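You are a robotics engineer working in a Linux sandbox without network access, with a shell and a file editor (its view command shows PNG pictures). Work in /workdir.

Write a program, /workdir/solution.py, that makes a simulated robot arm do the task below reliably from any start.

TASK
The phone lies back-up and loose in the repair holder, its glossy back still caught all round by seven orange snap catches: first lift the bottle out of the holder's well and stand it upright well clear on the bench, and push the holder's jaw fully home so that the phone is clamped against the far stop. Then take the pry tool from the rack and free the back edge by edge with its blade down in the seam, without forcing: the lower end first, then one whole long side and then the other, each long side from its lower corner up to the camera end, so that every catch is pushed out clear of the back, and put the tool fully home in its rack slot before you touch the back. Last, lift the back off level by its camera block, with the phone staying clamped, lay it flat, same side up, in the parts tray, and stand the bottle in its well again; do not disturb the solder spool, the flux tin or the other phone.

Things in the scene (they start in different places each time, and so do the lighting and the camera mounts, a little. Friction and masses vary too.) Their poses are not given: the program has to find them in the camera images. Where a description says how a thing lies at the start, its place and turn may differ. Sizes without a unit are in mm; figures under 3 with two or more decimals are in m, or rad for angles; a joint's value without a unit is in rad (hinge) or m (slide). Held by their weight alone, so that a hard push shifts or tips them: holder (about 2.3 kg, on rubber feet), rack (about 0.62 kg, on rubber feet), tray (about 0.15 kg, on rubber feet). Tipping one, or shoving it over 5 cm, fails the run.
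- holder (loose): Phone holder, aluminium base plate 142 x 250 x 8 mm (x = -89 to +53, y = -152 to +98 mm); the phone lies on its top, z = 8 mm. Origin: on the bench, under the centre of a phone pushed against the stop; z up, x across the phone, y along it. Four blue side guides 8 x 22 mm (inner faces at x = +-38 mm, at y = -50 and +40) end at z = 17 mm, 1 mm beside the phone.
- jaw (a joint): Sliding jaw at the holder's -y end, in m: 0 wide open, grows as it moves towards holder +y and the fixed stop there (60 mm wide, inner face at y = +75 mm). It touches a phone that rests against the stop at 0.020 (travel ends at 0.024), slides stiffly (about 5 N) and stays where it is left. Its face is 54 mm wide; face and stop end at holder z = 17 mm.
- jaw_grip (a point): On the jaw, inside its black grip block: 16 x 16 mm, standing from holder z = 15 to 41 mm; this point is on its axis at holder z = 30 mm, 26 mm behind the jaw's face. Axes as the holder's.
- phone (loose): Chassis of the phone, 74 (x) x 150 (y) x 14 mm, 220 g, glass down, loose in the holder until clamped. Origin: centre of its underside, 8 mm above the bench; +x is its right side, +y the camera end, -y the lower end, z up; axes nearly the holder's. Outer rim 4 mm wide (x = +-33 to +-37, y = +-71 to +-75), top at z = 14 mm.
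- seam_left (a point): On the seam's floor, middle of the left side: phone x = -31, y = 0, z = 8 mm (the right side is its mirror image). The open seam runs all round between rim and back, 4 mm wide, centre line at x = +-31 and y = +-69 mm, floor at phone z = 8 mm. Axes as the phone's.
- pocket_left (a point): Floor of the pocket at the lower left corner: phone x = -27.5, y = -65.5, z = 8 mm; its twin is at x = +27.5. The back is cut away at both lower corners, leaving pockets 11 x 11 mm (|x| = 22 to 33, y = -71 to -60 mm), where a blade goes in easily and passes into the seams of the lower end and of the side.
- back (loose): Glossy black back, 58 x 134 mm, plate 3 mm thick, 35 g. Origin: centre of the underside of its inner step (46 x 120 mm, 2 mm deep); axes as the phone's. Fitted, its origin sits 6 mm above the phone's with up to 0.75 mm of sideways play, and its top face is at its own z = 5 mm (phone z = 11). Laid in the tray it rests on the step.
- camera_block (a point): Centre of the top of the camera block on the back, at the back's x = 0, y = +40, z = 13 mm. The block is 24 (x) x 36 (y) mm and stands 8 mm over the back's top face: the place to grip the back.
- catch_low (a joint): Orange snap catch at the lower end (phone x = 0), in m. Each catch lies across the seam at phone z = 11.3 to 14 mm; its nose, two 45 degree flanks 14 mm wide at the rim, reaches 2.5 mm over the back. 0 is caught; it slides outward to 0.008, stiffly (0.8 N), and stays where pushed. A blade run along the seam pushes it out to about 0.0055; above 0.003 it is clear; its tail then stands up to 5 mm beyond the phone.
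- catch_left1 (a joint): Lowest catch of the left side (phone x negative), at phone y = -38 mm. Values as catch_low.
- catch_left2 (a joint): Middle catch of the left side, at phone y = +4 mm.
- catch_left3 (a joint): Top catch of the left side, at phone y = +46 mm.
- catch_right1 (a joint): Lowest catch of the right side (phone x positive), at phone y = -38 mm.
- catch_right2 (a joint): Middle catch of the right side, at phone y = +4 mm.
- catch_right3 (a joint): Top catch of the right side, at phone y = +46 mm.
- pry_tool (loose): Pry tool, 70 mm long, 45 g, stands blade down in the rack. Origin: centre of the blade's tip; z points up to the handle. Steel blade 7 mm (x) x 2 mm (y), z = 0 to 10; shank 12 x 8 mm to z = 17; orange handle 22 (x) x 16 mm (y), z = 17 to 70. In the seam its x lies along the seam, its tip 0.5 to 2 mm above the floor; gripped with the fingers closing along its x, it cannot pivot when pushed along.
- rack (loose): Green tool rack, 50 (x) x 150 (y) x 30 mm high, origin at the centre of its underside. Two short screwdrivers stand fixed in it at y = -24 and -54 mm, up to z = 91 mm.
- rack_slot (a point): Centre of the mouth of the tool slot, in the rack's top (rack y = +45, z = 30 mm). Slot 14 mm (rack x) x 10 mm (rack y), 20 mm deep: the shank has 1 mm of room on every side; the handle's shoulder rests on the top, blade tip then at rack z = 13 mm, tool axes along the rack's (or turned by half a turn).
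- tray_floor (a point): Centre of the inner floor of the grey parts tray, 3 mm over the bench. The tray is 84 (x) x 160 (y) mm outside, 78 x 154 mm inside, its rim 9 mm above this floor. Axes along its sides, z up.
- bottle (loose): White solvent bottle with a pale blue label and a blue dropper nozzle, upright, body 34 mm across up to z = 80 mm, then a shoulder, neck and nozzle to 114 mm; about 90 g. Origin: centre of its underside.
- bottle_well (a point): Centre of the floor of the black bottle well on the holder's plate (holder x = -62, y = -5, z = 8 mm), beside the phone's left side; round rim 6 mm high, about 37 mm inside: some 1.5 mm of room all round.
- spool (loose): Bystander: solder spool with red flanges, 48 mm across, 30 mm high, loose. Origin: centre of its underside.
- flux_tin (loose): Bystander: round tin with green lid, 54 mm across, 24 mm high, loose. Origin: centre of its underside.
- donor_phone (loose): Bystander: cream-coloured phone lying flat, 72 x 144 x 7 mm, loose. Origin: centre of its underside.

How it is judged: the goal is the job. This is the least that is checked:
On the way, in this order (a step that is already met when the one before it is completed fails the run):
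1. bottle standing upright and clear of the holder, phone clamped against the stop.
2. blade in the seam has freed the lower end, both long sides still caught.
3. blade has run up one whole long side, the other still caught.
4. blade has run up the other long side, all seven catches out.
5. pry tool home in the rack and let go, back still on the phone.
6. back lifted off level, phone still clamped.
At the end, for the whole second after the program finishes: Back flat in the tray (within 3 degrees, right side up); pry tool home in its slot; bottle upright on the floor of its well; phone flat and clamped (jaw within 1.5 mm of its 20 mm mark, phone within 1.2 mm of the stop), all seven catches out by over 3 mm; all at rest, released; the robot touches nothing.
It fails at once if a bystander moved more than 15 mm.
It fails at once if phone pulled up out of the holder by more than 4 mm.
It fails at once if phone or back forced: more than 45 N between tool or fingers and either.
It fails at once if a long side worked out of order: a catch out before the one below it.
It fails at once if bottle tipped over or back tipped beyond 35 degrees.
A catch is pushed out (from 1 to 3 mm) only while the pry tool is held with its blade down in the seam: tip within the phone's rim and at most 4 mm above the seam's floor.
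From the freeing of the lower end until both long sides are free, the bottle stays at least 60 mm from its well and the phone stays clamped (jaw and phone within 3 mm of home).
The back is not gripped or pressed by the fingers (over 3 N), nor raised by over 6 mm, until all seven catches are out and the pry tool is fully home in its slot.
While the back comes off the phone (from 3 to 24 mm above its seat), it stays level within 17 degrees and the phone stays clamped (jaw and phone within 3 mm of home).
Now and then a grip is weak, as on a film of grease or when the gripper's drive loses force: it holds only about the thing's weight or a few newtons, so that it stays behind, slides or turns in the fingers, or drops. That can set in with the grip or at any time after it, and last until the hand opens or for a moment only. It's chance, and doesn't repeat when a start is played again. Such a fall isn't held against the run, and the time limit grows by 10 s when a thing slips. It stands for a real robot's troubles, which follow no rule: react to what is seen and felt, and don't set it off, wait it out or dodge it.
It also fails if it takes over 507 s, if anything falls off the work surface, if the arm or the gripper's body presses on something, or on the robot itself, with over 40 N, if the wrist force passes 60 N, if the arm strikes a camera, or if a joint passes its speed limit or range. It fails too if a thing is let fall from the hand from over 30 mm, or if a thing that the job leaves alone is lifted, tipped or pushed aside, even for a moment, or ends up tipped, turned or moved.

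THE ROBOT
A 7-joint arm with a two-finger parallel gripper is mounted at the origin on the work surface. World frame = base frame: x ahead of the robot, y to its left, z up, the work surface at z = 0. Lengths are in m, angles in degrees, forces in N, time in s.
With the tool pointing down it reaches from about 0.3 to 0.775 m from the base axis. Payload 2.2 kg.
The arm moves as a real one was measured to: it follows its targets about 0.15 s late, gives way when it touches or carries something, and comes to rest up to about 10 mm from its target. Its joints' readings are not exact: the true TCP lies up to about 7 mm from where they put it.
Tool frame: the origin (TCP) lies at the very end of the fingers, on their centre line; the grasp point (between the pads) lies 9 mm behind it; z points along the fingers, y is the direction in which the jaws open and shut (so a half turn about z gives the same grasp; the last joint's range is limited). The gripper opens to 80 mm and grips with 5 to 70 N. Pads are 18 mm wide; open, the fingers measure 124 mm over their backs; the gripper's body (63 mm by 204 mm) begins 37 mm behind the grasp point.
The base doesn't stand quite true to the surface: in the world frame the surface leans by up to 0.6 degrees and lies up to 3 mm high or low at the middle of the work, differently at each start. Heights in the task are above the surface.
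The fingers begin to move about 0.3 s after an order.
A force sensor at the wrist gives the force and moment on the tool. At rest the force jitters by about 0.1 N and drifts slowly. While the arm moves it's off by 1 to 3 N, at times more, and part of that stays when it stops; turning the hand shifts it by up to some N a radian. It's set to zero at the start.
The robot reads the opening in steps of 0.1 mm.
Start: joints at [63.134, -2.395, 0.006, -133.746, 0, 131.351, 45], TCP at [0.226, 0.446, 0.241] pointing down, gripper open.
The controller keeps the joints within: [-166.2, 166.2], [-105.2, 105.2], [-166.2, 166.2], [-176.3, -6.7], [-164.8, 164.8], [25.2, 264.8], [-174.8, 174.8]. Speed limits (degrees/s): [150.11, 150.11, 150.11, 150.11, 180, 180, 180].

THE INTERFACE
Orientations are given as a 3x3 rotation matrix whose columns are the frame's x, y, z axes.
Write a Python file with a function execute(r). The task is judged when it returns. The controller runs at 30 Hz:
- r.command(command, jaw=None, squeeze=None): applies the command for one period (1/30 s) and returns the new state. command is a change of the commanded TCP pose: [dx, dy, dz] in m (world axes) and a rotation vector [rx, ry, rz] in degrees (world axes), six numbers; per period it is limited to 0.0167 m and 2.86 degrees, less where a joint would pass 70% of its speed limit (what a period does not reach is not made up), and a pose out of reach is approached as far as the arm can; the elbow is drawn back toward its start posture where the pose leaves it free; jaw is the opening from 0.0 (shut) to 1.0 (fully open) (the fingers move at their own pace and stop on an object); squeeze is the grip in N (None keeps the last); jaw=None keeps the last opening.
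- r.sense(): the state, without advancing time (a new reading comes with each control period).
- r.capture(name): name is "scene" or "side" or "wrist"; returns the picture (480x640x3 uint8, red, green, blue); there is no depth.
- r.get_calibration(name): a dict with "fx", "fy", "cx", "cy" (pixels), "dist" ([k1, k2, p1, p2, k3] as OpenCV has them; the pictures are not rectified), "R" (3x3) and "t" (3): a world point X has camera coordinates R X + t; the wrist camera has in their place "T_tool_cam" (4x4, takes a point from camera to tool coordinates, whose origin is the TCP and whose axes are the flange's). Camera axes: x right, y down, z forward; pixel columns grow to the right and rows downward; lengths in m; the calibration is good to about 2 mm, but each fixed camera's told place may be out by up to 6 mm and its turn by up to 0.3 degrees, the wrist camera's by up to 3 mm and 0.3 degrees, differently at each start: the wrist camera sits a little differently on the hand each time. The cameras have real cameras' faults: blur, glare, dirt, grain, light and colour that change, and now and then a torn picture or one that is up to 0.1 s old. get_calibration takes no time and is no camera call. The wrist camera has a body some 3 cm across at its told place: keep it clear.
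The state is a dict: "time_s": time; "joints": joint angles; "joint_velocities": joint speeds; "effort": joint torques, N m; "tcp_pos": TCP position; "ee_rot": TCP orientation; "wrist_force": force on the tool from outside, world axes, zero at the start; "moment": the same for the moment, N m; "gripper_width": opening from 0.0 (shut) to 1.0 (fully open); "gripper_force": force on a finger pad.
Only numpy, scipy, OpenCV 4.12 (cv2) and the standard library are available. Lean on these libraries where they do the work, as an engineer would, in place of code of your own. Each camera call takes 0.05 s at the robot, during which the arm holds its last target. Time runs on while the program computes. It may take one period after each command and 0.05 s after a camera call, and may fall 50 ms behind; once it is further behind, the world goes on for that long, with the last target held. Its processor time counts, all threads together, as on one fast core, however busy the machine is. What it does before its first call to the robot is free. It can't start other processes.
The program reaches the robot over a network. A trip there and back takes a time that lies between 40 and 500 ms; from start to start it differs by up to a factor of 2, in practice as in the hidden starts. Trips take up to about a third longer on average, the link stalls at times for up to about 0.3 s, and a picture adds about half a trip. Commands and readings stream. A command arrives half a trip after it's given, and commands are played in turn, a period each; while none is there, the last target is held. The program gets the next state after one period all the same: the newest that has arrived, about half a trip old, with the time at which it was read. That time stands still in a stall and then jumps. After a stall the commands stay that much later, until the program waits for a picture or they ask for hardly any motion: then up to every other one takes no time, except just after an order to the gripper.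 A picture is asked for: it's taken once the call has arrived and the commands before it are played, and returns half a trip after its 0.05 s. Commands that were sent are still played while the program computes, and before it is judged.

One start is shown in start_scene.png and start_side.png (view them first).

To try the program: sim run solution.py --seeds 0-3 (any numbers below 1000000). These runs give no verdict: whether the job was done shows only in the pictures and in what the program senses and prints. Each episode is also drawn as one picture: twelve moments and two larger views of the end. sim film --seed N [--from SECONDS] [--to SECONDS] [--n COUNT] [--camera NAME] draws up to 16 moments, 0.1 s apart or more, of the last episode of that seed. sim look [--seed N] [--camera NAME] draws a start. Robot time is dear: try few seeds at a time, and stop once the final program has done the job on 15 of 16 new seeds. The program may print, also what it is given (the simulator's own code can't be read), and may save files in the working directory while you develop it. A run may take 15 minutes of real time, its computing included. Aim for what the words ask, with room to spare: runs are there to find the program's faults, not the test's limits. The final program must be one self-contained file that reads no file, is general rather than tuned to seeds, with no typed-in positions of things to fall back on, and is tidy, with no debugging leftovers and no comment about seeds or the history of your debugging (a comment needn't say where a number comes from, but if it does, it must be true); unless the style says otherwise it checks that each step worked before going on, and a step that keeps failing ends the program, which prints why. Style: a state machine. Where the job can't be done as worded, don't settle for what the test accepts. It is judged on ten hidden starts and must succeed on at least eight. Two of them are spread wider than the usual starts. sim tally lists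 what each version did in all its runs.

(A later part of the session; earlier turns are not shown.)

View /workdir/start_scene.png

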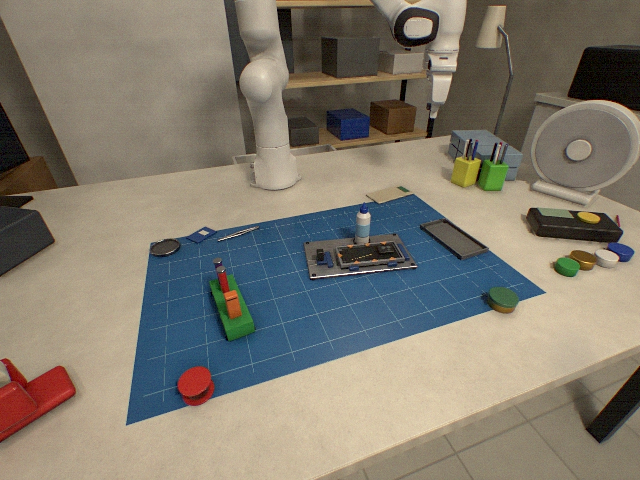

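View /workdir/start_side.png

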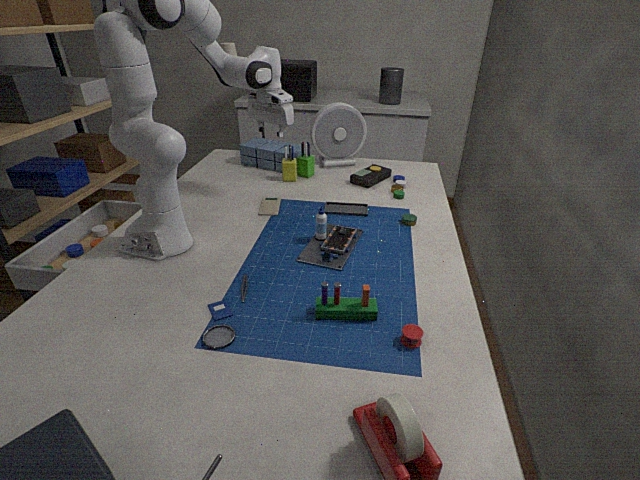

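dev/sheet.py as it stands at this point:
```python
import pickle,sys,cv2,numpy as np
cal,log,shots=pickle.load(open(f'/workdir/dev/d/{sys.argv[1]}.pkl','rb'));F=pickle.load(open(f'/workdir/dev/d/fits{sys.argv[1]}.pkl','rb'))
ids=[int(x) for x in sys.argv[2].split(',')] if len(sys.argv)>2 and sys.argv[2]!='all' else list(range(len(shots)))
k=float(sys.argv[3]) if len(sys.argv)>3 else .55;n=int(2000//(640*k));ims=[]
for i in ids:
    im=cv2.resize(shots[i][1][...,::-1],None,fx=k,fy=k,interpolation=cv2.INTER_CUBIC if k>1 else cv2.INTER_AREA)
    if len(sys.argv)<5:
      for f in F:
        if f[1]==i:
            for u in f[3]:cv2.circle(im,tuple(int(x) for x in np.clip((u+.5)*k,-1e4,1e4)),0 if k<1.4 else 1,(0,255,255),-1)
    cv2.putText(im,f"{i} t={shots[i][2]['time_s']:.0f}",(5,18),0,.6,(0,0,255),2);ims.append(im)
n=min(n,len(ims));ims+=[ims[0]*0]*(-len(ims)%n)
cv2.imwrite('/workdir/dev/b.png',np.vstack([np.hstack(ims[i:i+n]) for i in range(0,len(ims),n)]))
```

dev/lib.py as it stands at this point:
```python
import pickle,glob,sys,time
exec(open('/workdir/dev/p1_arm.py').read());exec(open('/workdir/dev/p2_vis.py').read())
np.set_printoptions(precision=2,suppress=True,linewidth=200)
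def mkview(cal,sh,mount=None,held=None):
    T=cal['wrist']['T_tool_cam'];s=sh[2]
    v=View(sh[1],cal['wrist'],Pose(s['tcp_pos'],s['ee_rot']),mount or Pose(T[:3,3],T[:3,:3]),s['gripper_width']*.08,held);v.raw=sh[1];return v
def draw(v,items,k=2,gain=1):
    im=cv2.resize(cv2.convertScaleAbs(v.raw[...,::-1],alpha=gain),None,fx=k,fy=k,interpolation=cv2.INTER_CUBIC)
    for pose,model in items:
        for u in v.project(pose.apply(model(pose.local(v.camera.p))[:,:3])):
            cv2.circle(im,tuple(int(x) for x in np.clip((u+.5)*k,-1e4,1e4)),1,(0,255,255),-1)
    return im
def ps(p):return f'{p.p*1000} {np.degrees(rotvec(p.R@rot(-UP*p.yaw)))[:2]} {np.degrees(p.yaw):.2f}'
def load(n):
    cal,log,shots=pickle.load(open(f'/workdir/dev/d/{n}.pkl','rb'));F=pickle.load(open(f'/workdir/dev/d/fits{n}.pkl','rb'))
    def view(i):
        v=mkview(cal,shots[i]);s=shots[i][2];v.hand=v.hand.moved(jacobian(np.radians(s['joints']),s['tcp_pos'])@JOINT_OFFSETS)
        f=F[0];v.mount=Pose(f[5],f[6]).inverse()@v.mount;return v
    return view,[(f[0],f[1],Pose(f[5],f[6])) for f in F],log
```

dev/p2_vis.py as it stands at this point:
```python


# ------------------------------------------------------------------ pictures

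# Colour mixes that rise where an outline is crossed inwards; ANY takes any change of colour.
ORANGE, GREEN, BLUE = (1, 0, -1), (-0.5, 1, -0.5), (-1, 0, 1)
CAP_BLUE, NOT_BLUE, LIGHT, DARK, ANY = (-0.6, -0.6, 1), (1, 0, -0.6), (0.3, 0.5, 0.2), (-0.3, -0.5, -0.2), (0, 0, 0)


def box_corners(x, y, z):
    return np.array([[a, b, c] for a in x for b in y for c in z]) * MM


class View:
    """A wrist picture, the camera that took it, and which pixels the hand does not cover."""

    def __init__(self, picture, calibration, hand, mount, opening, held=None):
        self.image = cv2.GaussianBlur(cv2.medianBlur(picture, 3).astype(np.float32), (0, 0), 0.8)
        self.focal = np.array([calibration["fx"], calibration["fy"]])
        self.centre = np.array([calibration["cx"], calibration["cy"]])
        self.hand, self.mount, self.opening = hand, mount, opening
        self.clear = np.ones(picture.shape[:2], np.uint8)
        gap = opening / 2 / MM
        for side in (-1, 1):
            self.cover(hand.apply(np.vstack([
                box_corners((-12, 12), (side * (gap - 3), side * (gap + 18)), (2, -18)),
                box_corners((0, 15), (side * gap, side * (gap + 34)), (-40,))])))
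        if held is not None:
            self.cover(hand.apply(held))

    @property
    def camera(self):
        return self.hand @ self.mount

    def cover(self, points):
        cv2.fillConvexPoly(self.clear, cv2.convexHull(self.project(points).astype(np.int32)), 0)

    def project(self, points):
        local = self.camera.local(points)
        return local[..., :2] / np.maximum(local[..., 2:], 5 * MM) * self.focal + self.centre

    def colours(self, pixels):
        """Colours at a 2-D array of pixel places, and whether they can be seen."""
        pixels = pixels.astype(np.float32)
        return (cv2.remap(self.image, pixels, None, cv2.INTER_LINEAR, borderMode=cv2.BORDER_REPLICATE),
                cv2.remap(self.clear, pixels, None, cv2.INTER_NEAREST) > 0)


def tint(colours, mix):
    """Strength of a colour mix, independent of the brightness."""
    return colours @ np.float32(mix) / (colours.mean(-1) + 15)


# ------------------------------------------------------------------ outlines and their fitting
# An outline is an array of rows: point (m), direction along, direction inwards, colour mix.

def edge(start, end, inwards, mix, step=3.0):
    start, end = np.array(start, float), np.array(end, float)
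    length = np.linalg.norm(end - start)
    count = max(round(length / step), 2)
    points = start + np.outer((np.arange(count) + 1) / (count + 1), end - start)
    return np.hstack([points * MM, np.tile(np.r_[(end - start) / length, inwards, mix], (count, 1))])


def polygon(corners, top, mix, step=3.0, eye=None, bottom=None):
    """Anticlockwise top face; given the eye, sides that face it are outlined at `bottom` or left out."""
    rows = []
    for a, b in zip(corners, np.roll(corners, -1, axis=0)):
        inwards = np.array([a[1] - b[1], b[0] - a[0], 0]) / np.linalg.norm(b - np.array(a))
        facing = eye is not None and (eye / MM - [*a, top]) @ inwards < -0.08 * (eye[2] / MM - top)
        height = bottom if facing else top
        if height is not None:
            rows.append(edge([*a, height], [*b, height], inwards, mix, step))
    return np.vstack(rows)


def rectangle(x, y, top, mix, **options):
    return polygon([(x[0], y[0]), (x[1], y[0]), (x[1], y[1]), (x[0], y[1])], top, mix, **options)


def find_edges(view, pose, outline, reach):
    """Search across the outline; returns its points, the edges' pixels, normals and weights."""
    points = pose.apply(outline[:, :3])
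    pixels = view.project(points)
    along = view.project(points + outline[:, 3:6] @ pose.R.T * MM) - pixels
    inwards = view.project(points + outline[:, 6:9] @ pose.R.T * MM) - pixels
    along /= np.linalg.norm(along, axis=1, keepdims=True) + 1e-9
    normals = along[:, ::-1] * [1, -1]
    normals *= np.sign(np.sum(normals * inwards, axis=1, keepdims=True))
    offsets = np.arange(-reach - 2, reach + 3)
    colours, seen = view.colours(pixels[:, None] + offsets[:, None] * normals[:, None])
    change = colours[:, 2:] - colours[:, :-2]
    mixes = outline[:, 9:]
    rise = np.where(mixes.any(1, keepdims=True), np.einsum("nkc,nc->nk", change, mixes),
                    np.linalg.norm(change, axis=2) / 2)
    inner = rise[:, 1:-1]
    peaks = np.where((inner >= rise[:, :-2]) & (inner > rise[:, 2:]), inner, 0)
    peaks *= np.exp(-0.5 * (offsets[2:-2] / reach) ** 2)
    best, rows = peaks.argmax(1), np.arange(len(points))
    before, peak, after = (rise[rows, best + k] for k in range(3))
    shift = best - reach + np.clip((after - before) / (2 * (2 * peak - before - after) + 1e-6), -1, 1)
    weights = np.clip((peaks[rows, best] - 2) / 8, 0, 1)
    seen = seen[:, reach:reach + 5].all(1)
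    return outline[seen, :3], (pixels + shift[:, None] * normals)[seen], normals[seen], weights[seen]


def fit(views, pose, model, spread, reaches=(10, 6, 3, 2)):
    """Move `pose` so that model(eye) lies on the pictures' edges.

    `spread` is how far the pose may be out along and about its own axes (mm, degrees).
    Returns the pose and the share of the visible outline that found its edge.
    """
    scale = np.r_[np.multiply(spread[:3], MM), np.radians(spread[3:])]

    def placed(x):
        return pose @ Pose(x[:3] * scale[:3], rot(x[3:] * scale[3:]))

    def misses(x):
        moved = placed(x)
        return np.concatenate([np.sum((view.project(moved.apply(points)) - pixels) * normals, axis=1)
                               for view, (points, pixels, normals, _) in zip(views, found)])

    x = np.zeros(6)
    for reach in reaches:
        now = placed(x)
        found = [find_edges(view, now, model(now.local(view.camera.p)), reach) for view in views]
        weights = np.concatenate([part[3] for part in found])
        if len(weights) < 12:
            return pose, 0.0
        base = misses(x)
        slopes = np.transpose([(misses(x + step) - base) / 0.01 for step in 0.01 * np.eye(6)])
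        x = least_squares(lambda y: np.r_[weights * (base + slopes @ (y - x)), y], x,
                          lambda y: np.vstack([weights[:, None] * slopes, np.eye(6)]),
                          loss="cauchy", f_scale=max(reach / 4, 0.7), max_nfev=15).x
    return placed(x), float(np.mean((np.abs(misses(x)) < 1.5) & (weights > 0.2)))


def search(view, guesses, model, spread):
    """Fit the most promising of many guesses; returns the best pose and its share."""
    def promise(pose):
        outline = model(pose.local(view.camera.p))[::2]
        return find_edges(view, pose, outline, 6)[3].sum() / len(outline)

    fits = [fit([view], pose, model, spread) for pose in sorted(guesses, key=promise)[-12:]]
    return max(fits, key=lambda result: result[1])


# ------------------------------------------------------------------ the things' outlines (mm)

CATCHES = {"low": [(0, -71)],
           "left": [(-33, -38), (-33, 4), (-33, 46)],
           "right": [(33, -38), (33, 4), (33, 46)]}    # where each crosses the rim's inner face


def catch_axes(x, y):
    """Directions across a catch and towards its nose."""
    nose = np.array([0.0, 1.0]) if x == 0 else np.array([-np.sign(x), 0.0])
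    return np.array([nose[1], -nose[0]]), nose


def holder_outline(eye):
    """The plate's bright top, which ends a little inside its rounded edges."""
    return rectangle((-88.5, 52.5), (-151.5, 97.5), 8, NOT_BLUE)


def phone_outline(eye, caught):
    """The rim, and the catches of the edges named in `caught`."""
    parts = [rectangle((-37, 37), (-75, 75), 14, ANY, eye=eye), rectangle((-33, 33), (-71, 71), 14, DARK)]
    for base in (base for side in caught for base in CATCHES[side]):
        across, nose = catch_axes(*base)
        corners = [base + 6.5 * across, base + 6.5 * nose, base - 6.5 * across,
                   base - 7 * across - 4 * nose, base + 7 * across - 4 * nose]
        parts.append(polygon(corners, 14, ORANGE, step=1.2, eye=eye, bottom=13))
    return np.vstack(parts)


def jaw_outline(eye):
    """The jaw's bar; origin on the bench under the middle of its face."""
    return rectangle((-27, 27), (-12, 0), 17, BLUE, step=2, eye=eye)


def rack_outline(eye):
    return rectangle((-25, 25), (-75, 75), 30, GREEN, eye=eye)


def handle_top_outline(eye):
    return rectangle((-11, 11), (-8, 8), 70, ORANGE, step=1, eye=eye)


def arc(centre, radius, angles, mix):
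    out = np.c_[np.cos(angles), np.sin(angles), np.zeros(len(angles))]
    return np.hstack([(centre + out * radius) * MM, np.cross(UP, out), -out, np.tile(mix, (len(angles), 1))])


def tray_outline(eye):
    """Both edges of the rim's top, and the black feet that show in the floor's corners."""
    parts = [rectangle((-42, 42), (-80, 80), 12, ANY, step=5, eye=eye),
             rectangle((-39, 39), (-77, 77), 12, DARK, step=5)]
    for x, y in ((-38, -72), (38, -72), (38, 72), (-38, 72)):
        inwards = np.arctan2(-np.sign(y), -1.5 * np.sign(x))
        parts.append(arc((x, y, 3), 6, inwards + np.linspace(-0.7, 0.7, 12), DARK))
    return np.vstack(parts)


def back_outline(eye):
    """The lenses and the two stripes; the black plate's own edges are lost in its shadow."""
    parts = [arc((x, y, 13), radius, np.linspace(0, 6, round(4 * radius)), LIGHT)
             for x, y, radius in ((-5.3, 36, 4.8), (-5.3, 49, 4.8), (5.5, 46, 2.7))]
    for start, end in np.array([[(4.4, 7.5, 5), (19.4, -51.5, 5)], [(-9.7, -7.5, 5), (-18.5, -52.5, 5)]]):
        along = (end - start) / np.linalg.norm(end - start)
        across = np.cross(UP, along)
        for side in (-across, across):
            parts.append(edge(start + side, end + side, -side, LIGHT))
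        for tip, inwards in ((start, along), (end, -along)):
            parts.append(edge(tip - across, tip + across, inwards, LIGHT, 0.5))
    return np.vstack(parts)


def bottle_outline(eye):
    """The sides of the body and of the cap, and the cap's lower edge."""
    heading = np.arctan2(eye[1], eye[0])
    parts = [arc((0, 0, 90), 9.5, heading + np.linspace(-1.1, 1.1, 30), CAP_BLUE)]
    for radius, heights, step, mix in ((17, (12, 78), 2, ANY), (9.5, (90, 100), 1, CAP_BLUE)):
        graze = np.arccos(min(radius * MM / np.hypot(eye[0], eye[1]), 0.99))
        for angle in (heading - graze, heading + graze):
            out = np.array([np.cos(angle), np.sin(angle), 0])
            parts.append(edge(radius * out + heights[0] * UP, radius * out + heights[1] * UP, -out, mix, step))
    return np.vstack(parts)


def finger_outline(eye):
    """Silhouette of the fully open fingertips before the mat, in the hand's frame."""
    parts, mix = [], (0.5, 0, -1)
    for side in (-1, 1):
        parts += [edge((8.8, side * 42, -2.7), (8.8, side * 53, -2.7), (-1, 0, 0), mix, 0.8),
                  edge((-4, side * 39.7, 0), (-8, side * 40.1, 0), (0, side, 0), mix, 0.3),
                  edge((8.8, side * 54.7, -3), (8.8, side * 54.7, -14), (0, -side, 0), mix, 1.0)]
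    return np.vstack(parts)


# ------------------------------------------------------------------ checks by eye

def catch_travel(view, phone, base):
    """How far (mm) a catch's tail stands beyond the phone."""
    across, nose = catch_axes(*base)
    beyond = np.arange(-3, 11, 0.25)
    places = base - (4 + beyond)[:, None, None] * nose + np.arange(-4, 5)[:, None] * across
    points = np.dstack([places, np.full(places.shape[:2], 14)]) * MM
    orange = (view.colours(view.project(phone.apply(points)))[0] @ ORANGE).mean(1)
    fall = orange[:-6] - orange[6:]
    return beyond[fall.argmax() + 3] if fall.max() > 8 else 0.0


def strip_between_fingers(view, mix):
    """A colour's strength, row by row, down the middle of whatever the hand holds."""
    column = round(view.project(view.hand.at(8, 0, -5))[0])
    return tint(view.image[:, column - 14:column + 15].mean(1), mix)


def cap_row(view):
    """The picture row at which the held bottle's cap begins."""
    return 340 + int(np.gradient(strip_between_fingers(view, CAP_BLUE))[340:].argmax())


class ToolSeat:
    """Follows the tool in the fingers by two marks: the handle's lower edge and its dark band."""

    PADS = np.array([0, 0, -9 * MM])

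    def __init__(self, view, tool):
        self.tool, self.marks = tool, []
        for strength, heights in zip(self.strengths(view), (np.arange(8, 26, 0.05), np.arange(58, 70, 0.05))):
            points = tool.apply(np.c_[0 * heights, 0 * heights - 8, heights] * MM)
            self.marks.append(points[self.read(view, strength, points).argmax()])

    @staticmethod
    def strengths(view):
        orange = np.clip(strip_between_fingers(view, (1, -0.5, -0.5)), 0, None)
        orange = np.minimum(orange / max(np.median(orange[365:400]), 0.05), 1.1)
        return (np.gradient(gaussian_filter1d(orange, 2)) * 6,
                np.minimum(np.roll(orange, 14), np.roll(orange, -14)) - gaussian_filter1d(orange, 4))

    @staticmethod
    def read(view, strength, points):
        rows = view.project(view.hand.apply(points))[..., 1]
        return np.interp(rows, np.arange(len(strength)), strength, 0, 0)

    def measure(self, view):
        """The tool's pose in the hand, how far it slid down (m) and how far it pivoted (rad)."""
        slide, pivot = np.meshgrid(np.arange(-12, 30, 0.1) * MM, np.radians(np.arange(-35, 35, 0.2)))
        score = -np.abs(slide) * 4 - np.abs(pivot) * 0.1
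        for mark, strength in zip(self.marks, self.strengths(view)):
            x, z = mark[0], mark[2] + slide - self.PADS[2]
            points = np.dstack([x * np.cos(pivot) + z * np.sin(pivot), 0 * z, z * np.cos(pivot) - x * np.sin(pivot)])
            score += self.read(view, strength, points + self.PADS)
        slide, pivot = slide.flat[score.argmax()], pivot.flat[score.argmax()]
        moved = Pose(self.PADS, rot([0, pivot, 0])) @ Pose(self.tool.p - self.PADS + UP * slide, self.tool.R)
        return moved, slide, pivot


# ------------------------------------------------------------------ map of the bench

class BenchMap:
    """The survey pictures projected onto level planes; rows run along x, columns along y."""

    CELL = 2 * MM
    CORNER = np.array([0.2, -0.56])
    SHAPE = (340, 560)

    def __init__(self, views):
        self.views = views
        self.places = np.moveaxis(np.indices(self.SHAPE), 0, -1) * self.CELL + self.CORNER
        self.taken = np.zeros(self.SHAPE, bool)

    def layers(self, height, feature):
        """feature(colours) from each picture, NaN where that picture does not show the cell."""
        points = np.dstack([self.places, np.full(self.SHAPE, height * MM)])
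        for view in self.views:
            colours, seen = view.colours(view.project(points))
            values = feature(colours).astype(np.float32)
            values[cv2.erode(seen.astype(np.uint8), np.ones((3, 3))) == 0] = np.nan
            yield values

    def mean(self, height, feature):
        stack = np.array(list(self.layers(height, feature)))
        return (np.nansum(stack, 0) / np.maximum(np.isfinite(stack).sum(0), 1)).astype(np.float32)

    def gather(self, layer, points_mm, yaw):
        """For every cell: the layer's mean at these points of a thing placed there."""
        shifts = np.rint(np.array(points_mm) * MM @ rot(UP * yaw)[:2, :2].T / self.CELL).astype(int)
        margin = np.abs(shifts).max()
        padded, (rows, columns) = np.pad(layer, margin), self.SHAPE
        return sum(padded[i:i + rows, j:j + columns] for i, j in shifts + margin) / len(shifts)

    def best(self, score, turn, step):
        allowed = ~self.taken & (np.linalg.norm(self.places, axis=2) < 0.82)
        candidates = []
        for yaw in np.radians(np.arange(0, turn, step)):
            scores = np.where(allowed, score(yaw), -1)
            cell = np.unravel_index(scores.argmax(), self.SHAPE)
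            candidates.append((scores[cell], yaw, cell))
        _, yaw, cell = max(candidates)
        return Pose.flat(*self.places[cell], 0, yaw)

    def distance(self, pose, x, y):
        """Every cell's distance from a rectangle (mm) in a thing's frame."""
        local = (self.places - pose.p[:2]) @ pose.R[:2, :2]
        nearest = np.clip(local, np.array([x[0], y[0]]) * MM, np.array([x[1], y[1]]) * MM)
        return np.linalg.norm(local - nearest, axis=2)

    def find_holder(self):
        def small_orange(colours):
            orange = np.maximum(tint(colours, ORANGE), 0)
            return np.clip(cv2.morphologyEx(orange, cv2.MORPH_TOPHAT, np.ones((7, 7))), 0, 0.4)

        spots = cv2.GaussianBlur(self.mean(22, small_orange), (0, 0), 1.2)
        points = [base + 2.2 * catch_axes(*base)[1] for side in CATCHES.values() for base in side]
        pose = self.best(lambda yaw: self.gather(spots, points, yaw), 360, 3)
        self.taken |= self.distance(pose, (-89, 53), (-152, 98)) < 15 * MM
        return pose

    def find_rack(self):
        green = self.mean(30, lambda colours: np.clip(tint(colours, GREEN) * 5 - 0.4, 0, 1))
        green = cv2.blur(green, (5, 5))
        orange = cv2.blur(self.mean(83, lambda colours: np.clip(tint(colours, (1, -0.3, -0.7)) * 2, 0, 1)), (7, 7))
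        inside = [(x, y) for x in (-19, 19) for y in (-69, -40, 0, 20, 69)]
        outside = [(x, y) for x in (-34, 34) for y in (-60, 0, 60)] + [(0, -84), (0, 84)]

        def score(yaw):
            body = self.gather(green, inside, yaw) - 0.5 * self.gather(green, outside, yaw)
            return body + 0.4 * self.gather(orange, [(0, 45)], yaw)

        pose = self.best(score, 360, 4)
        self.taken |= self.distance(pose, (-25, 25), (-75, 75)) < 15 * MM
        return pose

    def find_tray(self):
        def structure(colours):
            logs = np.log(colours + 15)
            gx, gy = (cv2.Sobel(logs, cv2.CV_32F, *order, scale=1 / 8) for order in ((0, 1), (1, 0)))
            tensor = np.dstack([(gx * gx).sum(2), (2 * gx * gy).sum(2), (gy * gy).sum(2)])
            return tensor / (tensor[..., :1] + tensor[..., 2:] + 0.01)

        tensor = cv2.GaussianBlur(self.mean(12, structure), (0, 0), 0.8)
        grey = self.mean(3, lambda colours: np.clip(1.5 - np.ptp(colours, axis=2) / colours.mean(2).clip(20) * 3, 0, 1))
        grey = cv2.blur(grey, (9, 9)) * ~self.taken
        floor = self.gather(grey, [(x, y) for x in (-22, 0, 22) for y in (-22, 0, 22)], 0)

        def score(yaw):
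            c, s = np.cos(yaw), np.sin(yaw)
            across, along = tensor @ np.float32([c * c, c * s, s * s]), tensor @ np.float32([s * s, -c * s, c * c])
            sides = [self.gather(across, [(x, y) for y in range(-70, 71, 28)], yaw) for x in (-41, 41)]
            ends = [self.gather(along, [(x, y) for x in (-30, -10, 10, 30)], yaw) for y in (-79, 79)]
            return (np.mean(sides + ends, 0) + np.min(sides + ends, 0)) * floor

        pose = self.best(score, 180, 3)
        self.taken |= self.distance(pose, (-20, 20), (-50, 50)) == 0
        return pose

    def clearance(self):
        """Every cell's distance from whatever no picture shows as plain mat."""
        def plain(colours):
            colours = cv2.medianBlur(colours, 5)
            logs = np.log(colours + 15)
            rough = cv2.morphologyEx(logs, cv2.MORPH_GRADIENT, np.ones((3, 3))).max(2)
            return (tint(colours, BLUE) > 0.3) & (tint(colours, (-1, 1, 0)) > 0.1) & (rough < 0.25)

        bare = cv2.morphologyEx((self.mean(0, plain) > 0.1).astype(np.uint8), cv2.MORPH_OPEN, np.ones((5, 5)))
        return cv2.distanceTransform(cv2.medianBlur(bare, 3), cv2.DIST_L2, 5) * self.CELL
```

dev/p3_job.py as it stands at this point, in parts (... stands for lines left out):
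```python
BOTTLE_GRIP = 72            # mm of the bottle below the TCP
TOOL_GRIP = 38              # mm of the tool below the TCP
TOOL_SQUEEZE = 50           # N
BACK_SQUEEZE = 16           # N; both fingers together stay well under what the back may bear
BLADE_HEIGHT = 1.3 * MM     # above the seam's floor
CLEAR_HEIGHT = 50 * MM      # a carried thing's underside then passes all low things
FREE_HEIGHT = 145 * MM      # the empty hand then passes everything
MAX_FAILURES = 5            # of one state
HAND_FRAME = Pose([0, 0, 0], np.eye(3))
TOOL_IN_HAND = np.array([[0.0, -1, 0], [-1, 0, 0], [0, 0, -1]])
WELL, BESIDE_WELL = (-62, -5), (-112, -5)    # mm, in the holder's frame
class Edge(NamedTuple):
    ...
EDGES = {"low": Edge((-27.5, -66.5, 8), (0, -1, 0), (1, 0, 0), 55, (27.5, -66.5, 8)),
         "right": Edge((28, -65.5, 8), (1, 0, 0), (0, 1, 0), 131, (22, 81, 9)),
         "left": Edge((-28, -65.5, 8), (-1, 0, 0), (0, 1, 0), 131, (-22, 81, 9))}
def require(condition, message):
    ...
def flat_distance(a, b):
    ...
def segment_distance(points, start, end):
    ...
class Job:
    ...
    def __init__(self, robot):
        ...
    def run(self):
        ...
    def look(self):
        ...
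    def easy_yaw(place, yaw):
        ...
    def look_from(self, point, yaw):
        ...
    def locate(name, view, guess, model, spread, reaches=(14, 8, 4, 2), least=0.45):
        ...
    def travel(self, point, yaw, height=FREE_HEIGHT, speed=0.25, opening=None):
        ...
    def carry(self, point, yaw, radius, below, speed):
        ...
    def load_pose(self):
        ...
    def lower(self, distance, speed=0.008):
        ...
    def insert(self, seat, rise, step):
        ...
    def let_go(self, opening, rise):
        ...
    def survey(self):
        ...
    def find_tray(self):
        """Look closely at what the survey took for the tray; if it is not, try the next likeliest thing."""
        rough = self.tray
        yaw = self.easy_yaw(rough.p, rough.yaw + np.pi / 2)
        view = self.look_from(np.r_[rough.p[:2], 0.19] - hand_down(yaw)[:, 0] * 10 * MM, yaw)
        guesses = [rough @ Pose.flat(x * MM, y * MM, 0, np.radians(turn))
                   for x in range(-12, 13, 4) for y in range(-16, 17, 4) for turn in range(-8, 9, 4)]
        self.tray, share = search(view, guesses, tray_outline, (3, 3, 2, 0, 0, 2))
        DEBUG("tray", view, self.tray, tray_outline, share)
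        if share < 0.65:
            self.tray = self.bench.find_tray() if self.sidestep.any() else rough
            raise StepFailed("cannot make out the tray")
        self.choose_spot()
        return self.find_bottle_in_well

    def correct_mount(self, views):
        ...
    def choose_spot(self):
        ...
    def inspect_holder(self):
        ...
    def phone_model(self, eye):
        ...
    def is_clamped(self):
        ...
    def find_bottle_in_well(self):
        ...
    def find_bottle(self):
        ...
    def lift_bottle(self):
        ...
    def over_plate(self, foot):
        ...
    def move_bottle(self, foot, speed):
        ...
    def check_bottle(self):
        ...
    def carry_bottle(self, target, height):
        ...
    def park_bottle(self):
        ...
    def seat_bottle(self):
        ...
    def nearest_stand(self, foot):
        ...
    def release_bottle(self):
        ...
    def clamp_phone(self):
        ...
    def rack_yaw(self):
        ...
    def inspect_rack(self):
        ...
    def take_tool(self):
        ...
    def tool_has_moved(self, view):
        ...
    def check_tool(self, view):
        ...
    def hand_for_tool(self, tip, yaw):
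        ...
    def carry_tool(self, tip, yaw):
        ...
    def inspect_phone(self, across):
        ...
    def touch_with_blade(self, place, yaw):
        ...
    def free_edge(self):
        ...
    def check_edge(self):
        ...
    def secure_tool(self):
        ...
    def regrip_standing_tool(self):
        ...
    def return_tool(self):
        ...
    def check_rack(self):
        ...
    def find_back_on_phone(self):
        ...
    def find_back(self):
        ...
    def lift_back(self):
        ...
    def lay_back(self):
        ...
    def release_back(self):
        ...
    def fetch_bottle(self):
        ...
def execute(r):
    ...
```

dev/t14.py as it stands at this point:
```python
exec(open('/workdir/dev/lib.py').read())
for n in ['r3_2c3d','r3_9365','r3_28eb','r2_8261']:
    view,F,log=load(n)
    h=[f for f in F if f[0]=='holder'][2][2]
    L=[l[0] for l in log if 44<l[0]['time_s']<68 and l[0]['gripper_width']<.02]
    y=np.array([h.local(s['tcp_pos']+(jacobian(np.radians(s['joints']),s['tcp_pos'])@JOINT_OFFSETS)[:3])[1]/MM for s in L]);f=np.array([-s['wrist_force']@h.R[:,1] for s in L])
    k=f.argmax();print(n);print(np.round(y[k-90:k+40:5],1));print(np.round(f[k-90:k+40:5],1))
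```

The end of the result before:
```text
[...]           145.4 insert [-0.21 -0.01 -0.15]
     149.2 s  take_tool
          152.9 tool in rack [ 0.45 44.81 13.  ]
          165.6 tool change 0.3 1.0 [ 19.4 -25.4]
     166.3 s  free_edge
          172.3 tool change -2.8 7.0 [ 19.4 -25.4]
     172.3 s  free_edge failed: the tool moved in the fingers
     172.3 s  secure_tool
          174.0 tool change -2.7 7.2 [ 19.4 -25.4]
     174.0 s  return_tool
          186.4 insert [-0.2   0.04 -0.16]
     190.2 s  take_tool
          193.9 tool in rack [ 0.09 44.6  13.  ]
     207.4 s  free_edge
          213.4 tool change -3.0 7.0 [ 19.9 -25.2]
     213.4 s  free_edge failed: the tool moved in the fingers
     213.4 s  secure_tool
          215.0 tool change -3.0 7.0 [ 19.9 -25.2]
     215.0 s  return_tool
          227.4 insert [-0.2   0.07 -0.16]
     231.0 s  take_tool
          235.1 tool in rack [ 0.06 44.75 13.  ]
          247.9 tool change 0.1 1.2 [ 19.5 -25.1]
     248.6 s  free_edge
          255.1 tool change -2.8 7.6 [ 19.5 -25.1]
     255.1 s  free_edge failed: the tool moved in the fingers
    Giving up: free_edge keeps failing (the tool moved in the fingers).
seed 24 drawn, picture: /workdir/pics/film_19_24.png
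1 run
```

```bash
cd /workdir; grep -E "fit|tool change" dev/i1.txt | head -50; python3 dev/sheet.py i1_fce4 3,4,17,18,19,20,21,22,23 1
```

View /workdir/dev/b.png

```text
          fit fingers 1 [ 3.11 -1.87  0.83] [0. 0.] 0.0 0.68
          fit holder 1 [480.06 -79.77   0.  ] [0. 0.] 0.25 0.97
          fit rack 1 [518.23 162.03   0.  ] [0. 0.] -87.35 0.79
          fit tray 3 [ 567.7  -356.1    -1.81] [0. 0.] 82.59 0.98
          fit holder 5 [480.07 -79.15   0.05] [0. 0.] 0.42 0.95
          fit phone 5 [479.71 -82.73   8.05] [0. 0.] 0.29 0.88
          fit jaw 5 [ 481.42 -173.44    0.05] [0. 0.] 0.42 0.61
          fit bottle 5 [417.06 -85.75   8.05] [0. 0.] 0.42 0.59
          fit bottle 8 [327.68 -89.27  -0.37] [0. 0.] 0.42 0.69
          fit holder 10 [480.09 -79.2    0.01] [0. 0.] 0.45 1.0
          fit phone 10 [479.77 -82.78   8.01] [0. 0.] 0.36 0.86
          fit jaw 10 [ 481.44 -173.46    0.01] [0. 0.] 0.45 0.61
          fit holder 12 [480.07 -79.18   0.04] [0. 0.] 0.37 1.0
          fit phone 12 [479.53 -79.67   8.04] [0. 0.] 0.49 0.87
          fit jaw 12 [ 480.87 -154.05    0.04] [0. 0.] 0.37 0.61
          fit rack 13 [518.21 162.03   2.95] [0. 0.] -87.39 0.96
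          fit pry tool 13 [562.55 163.79  15.95] [0. 0.] -87.13 0.96
          92.7 tool change 0.4 0.8 [ 19.6 -25.3]
          96.9 tool change 0.1 0.6 [ 19.6 -25.3]
          99.6 tool change 0.2 0.4 [ 19.6 -25.3]
          fit rack 17 [518.23 161.62   2.95] [0. 0.] -87.39 1.0
          107.3 tool change 0.1 0.0 [ 19.6 -25.3]
          fit rack 19 [518.16 161.94   2.74] [0. 0.] -87.41 0.98
          fit pry tool 19 [562.51 164.79  15.74] [0. 0.] -86.92 0.83
          124.7 tool change 0.4 0.8 [ 19.3 -25.1]
          131.4 tool change -2.8 7.6 [ 19.3 -25.1]
          133.1 tool change -2.8 7.8 [ 19.3 -25.1]
          138.9 tool change -0.1 0.8 [ 19.3 -25.1]
          fit rack 24 [518.17 161.66   2.74] [0. 0.] -87.41 1.0
          146.9 tool change -0.0 0.6 [ 19.3 -25.1]
          fit rack 26 [518.17 161.99   2.76] [0. 0.] -87.36 0.97
          fit pry tool 26 [562.95 163.6   15.76] [0. 0.] -86.95 0.83
          165.6 tool change 0.3 1.0 [ 19.4 -25.4]
          172.3 tool change -2.8 7.0 [ 19.4 -25.4]
          174.0 tool change -2.7 7.2 [ 19.4 -25.4]
          179.8 tool change 0.2 0.4 [ 19.4 -25.4]
          fit rack 31 [518.19 161.62   2.76] [0. 0.] -87.36 1.0
          187.8 tool change 0.2 0.4 [ 19.4 -25.4]
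          fit rack 33 [518.2  162.01   2.8 ] [0. 0.] -87.36 0.97
          fit pry tool 33 [562.76 163.97  15.8 ] [0. 0.] -86.88 0.87
          206.7 tool change 0.1 0.6 [ 19.9 -25.2]
          213.4 tool change -3.0 7.0 [ 19.9 -25.2]
          215.0 tool change -3.0 7.0 [ 19.9 -25.2]
          220.8 tool change -0.1 0.2 [ 19.9 -25.2]
          fit rack 38 [518.22 161.62   2.8 ] [0. 0.] -87.36 1.0
          228.9 tool change -0.0 0.0 [ 19.9 -25.2]
          fit rack 40 [518.15 162.04   2.76] [0. 0.] -87.35 0.98
          fit pry tool 40 [562.86 164.04  15.76] [0. 0.] -86.91 0.83
          247.9 tool change 0.1 1.2 [ 19.5 -25.1]
          255.1 tool change -2.8 7.6 [ 19.5 -25.1]
```

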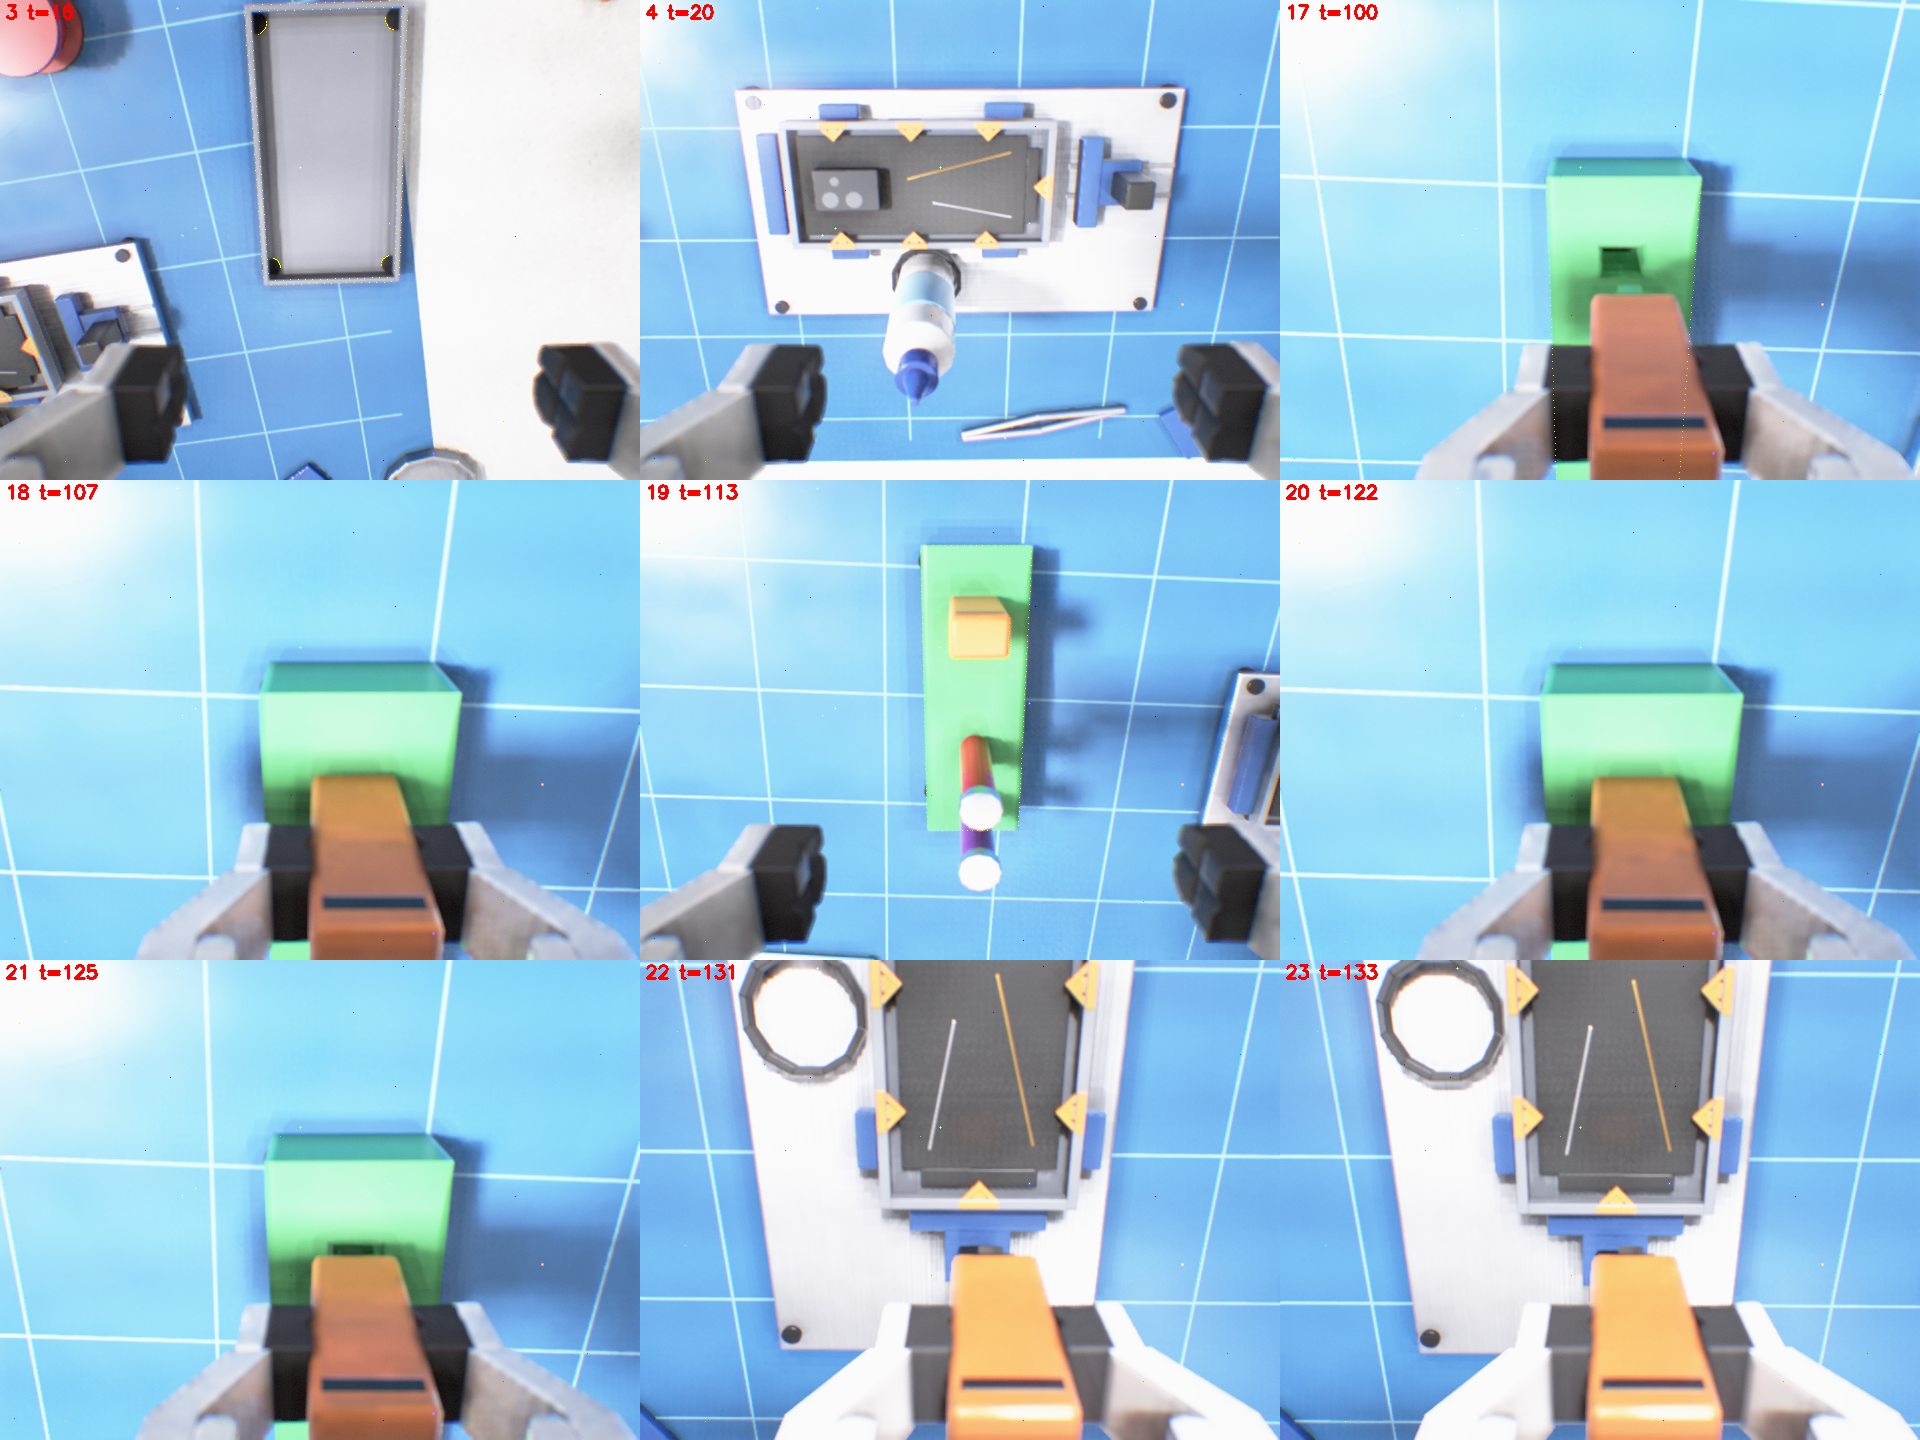

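```bash
cd /workdir; python3 - <<'E'
def sub(s,a,b,n=1):
    assert s.count(a)==n,(a,s.count(a));return s.replace(a,b)
s=open('dev/p2_vis.py').read()
s=sub(s,'''def strip_between_fingers(view, mix):
    """A colour's strength, row by row, down the middle of whatever the hand holds."""
    column = round(view.project(view.hand.at(8, 0, -5))[0])
    return tint(view.image[:, column - 14:column + 15].mean(1), mix)
''','''def strip_between_fingers(view):
    """The colours, row by row, down the middle of whatever the hand holds."""
    column = round(view.project(view.hand.at(8, 0, -5))[0])
    return view.image[:, column - 14:column + 15].mean(1)
''')
s=sub(s,"np.gradient(strip_between_fingers(view, CAP_BLUE))","np.gradient(tint(strip_between_fingers(view), CAP_BLUE))")
s=sub(s,'''        orange = np.clip(strip_between_fingers(view, (1, -0.5, -0.5)), 0, None)
        orange = np.minimum(orange / max(np.median(orange[365:400]), 0.05), 1.1)
        return (np.gradient(gaussian_filter1d(orange, 2)) * 6,
                np.minimum(np.roll(orange, 14), np.roll(orange, -14)) - gaussian_filter1d(orange, 4))
''','''        """How much each picture row looks like the edge, and like the band."""
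        strip = strip_between_fingers(view)
        orange, red = (np.clip(values / max(np.median(values[365:400]), 0.05), 0, 1.1)
                       for values in (tint(strip, (1, -0.5, -0.5)), strip[:, 0]))
        return (np.gradient(gaussian_filter1d(orange, 2)) * 6,
                np.minimum(np.roll(red, 14), np.roll(red, -14)) - gaussian_filter1d(red, 4))
''')
open('dev/p2_vis.py','w').write(s)
s=open('dev/p3_job.py').read()
s=sub(s,"np.r_[rough.p[:2], 0.19] - hand_down(yaw)[:, 0] * 10 * MM","np.r_[rough.p[:2], 0.19] + hand_down(yaw)[:, 0] * 20 * MM")
open('dev/p3_job.py','w').write(s)
E
cat > dev/t16.py <<'E'
exec(open('/workdir/dev/lib.py').read())
TI=np.array([[0.0, -1, 0], [-1, 0, 0], [0, 0, -1]])
for n in sys.argv[1:]:
    view,F,log=load(n);cal,_,shots=pickle.load(open(f'/workdir/dev/d/{n}.pkl','rb'));seat=None;out=[]
    for i,s in enumerate(shots):
        if abs(s[2]['gripper_width']*80-21.6)>.6: seat=None;continue
        v=view(i)
        if seat is None: seat=ToolSeat(v,Pose([0,0,.038],TI));continue
        _,a,b=seat.measure(v);out.append((a/MM,np.degrees(b)))
    if out: print(n,len(out),np.min(out,0),np.max(out,0))
E
python3 dev/t16.py i1_fce4 r1_311b r2_027f r2_248c r2_7c01 r2_8261 r3_28eb r3_2c3d r3_9365 r3_d606
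```

```text
i1_fce4 21 [-0.1 -0.2] [0.9 1.8]
r1_311b 9 [0.4 0.8] [0.7 1.4]
r2_027f 15 [-0.  0.] [0.4 1. ]
r2_248c 12 [-0.2 -0.4] [0.4 0.4]
r2_7c01 15 [-0.  0.] [0.4 1. ]
r2_8261 20 [-0.1 -0.2] [0.5 0.8]
r3_28eb 14 [-0.  0.] [0.5 1. ]
r3_2c3d 14 [-0.  -0.2] [0.4 0.4]
r3_9365 16 [0.1 0.2] [0.5 0.8]
r3_d606 14 [-0.  0.] [0.4 1. ]
```

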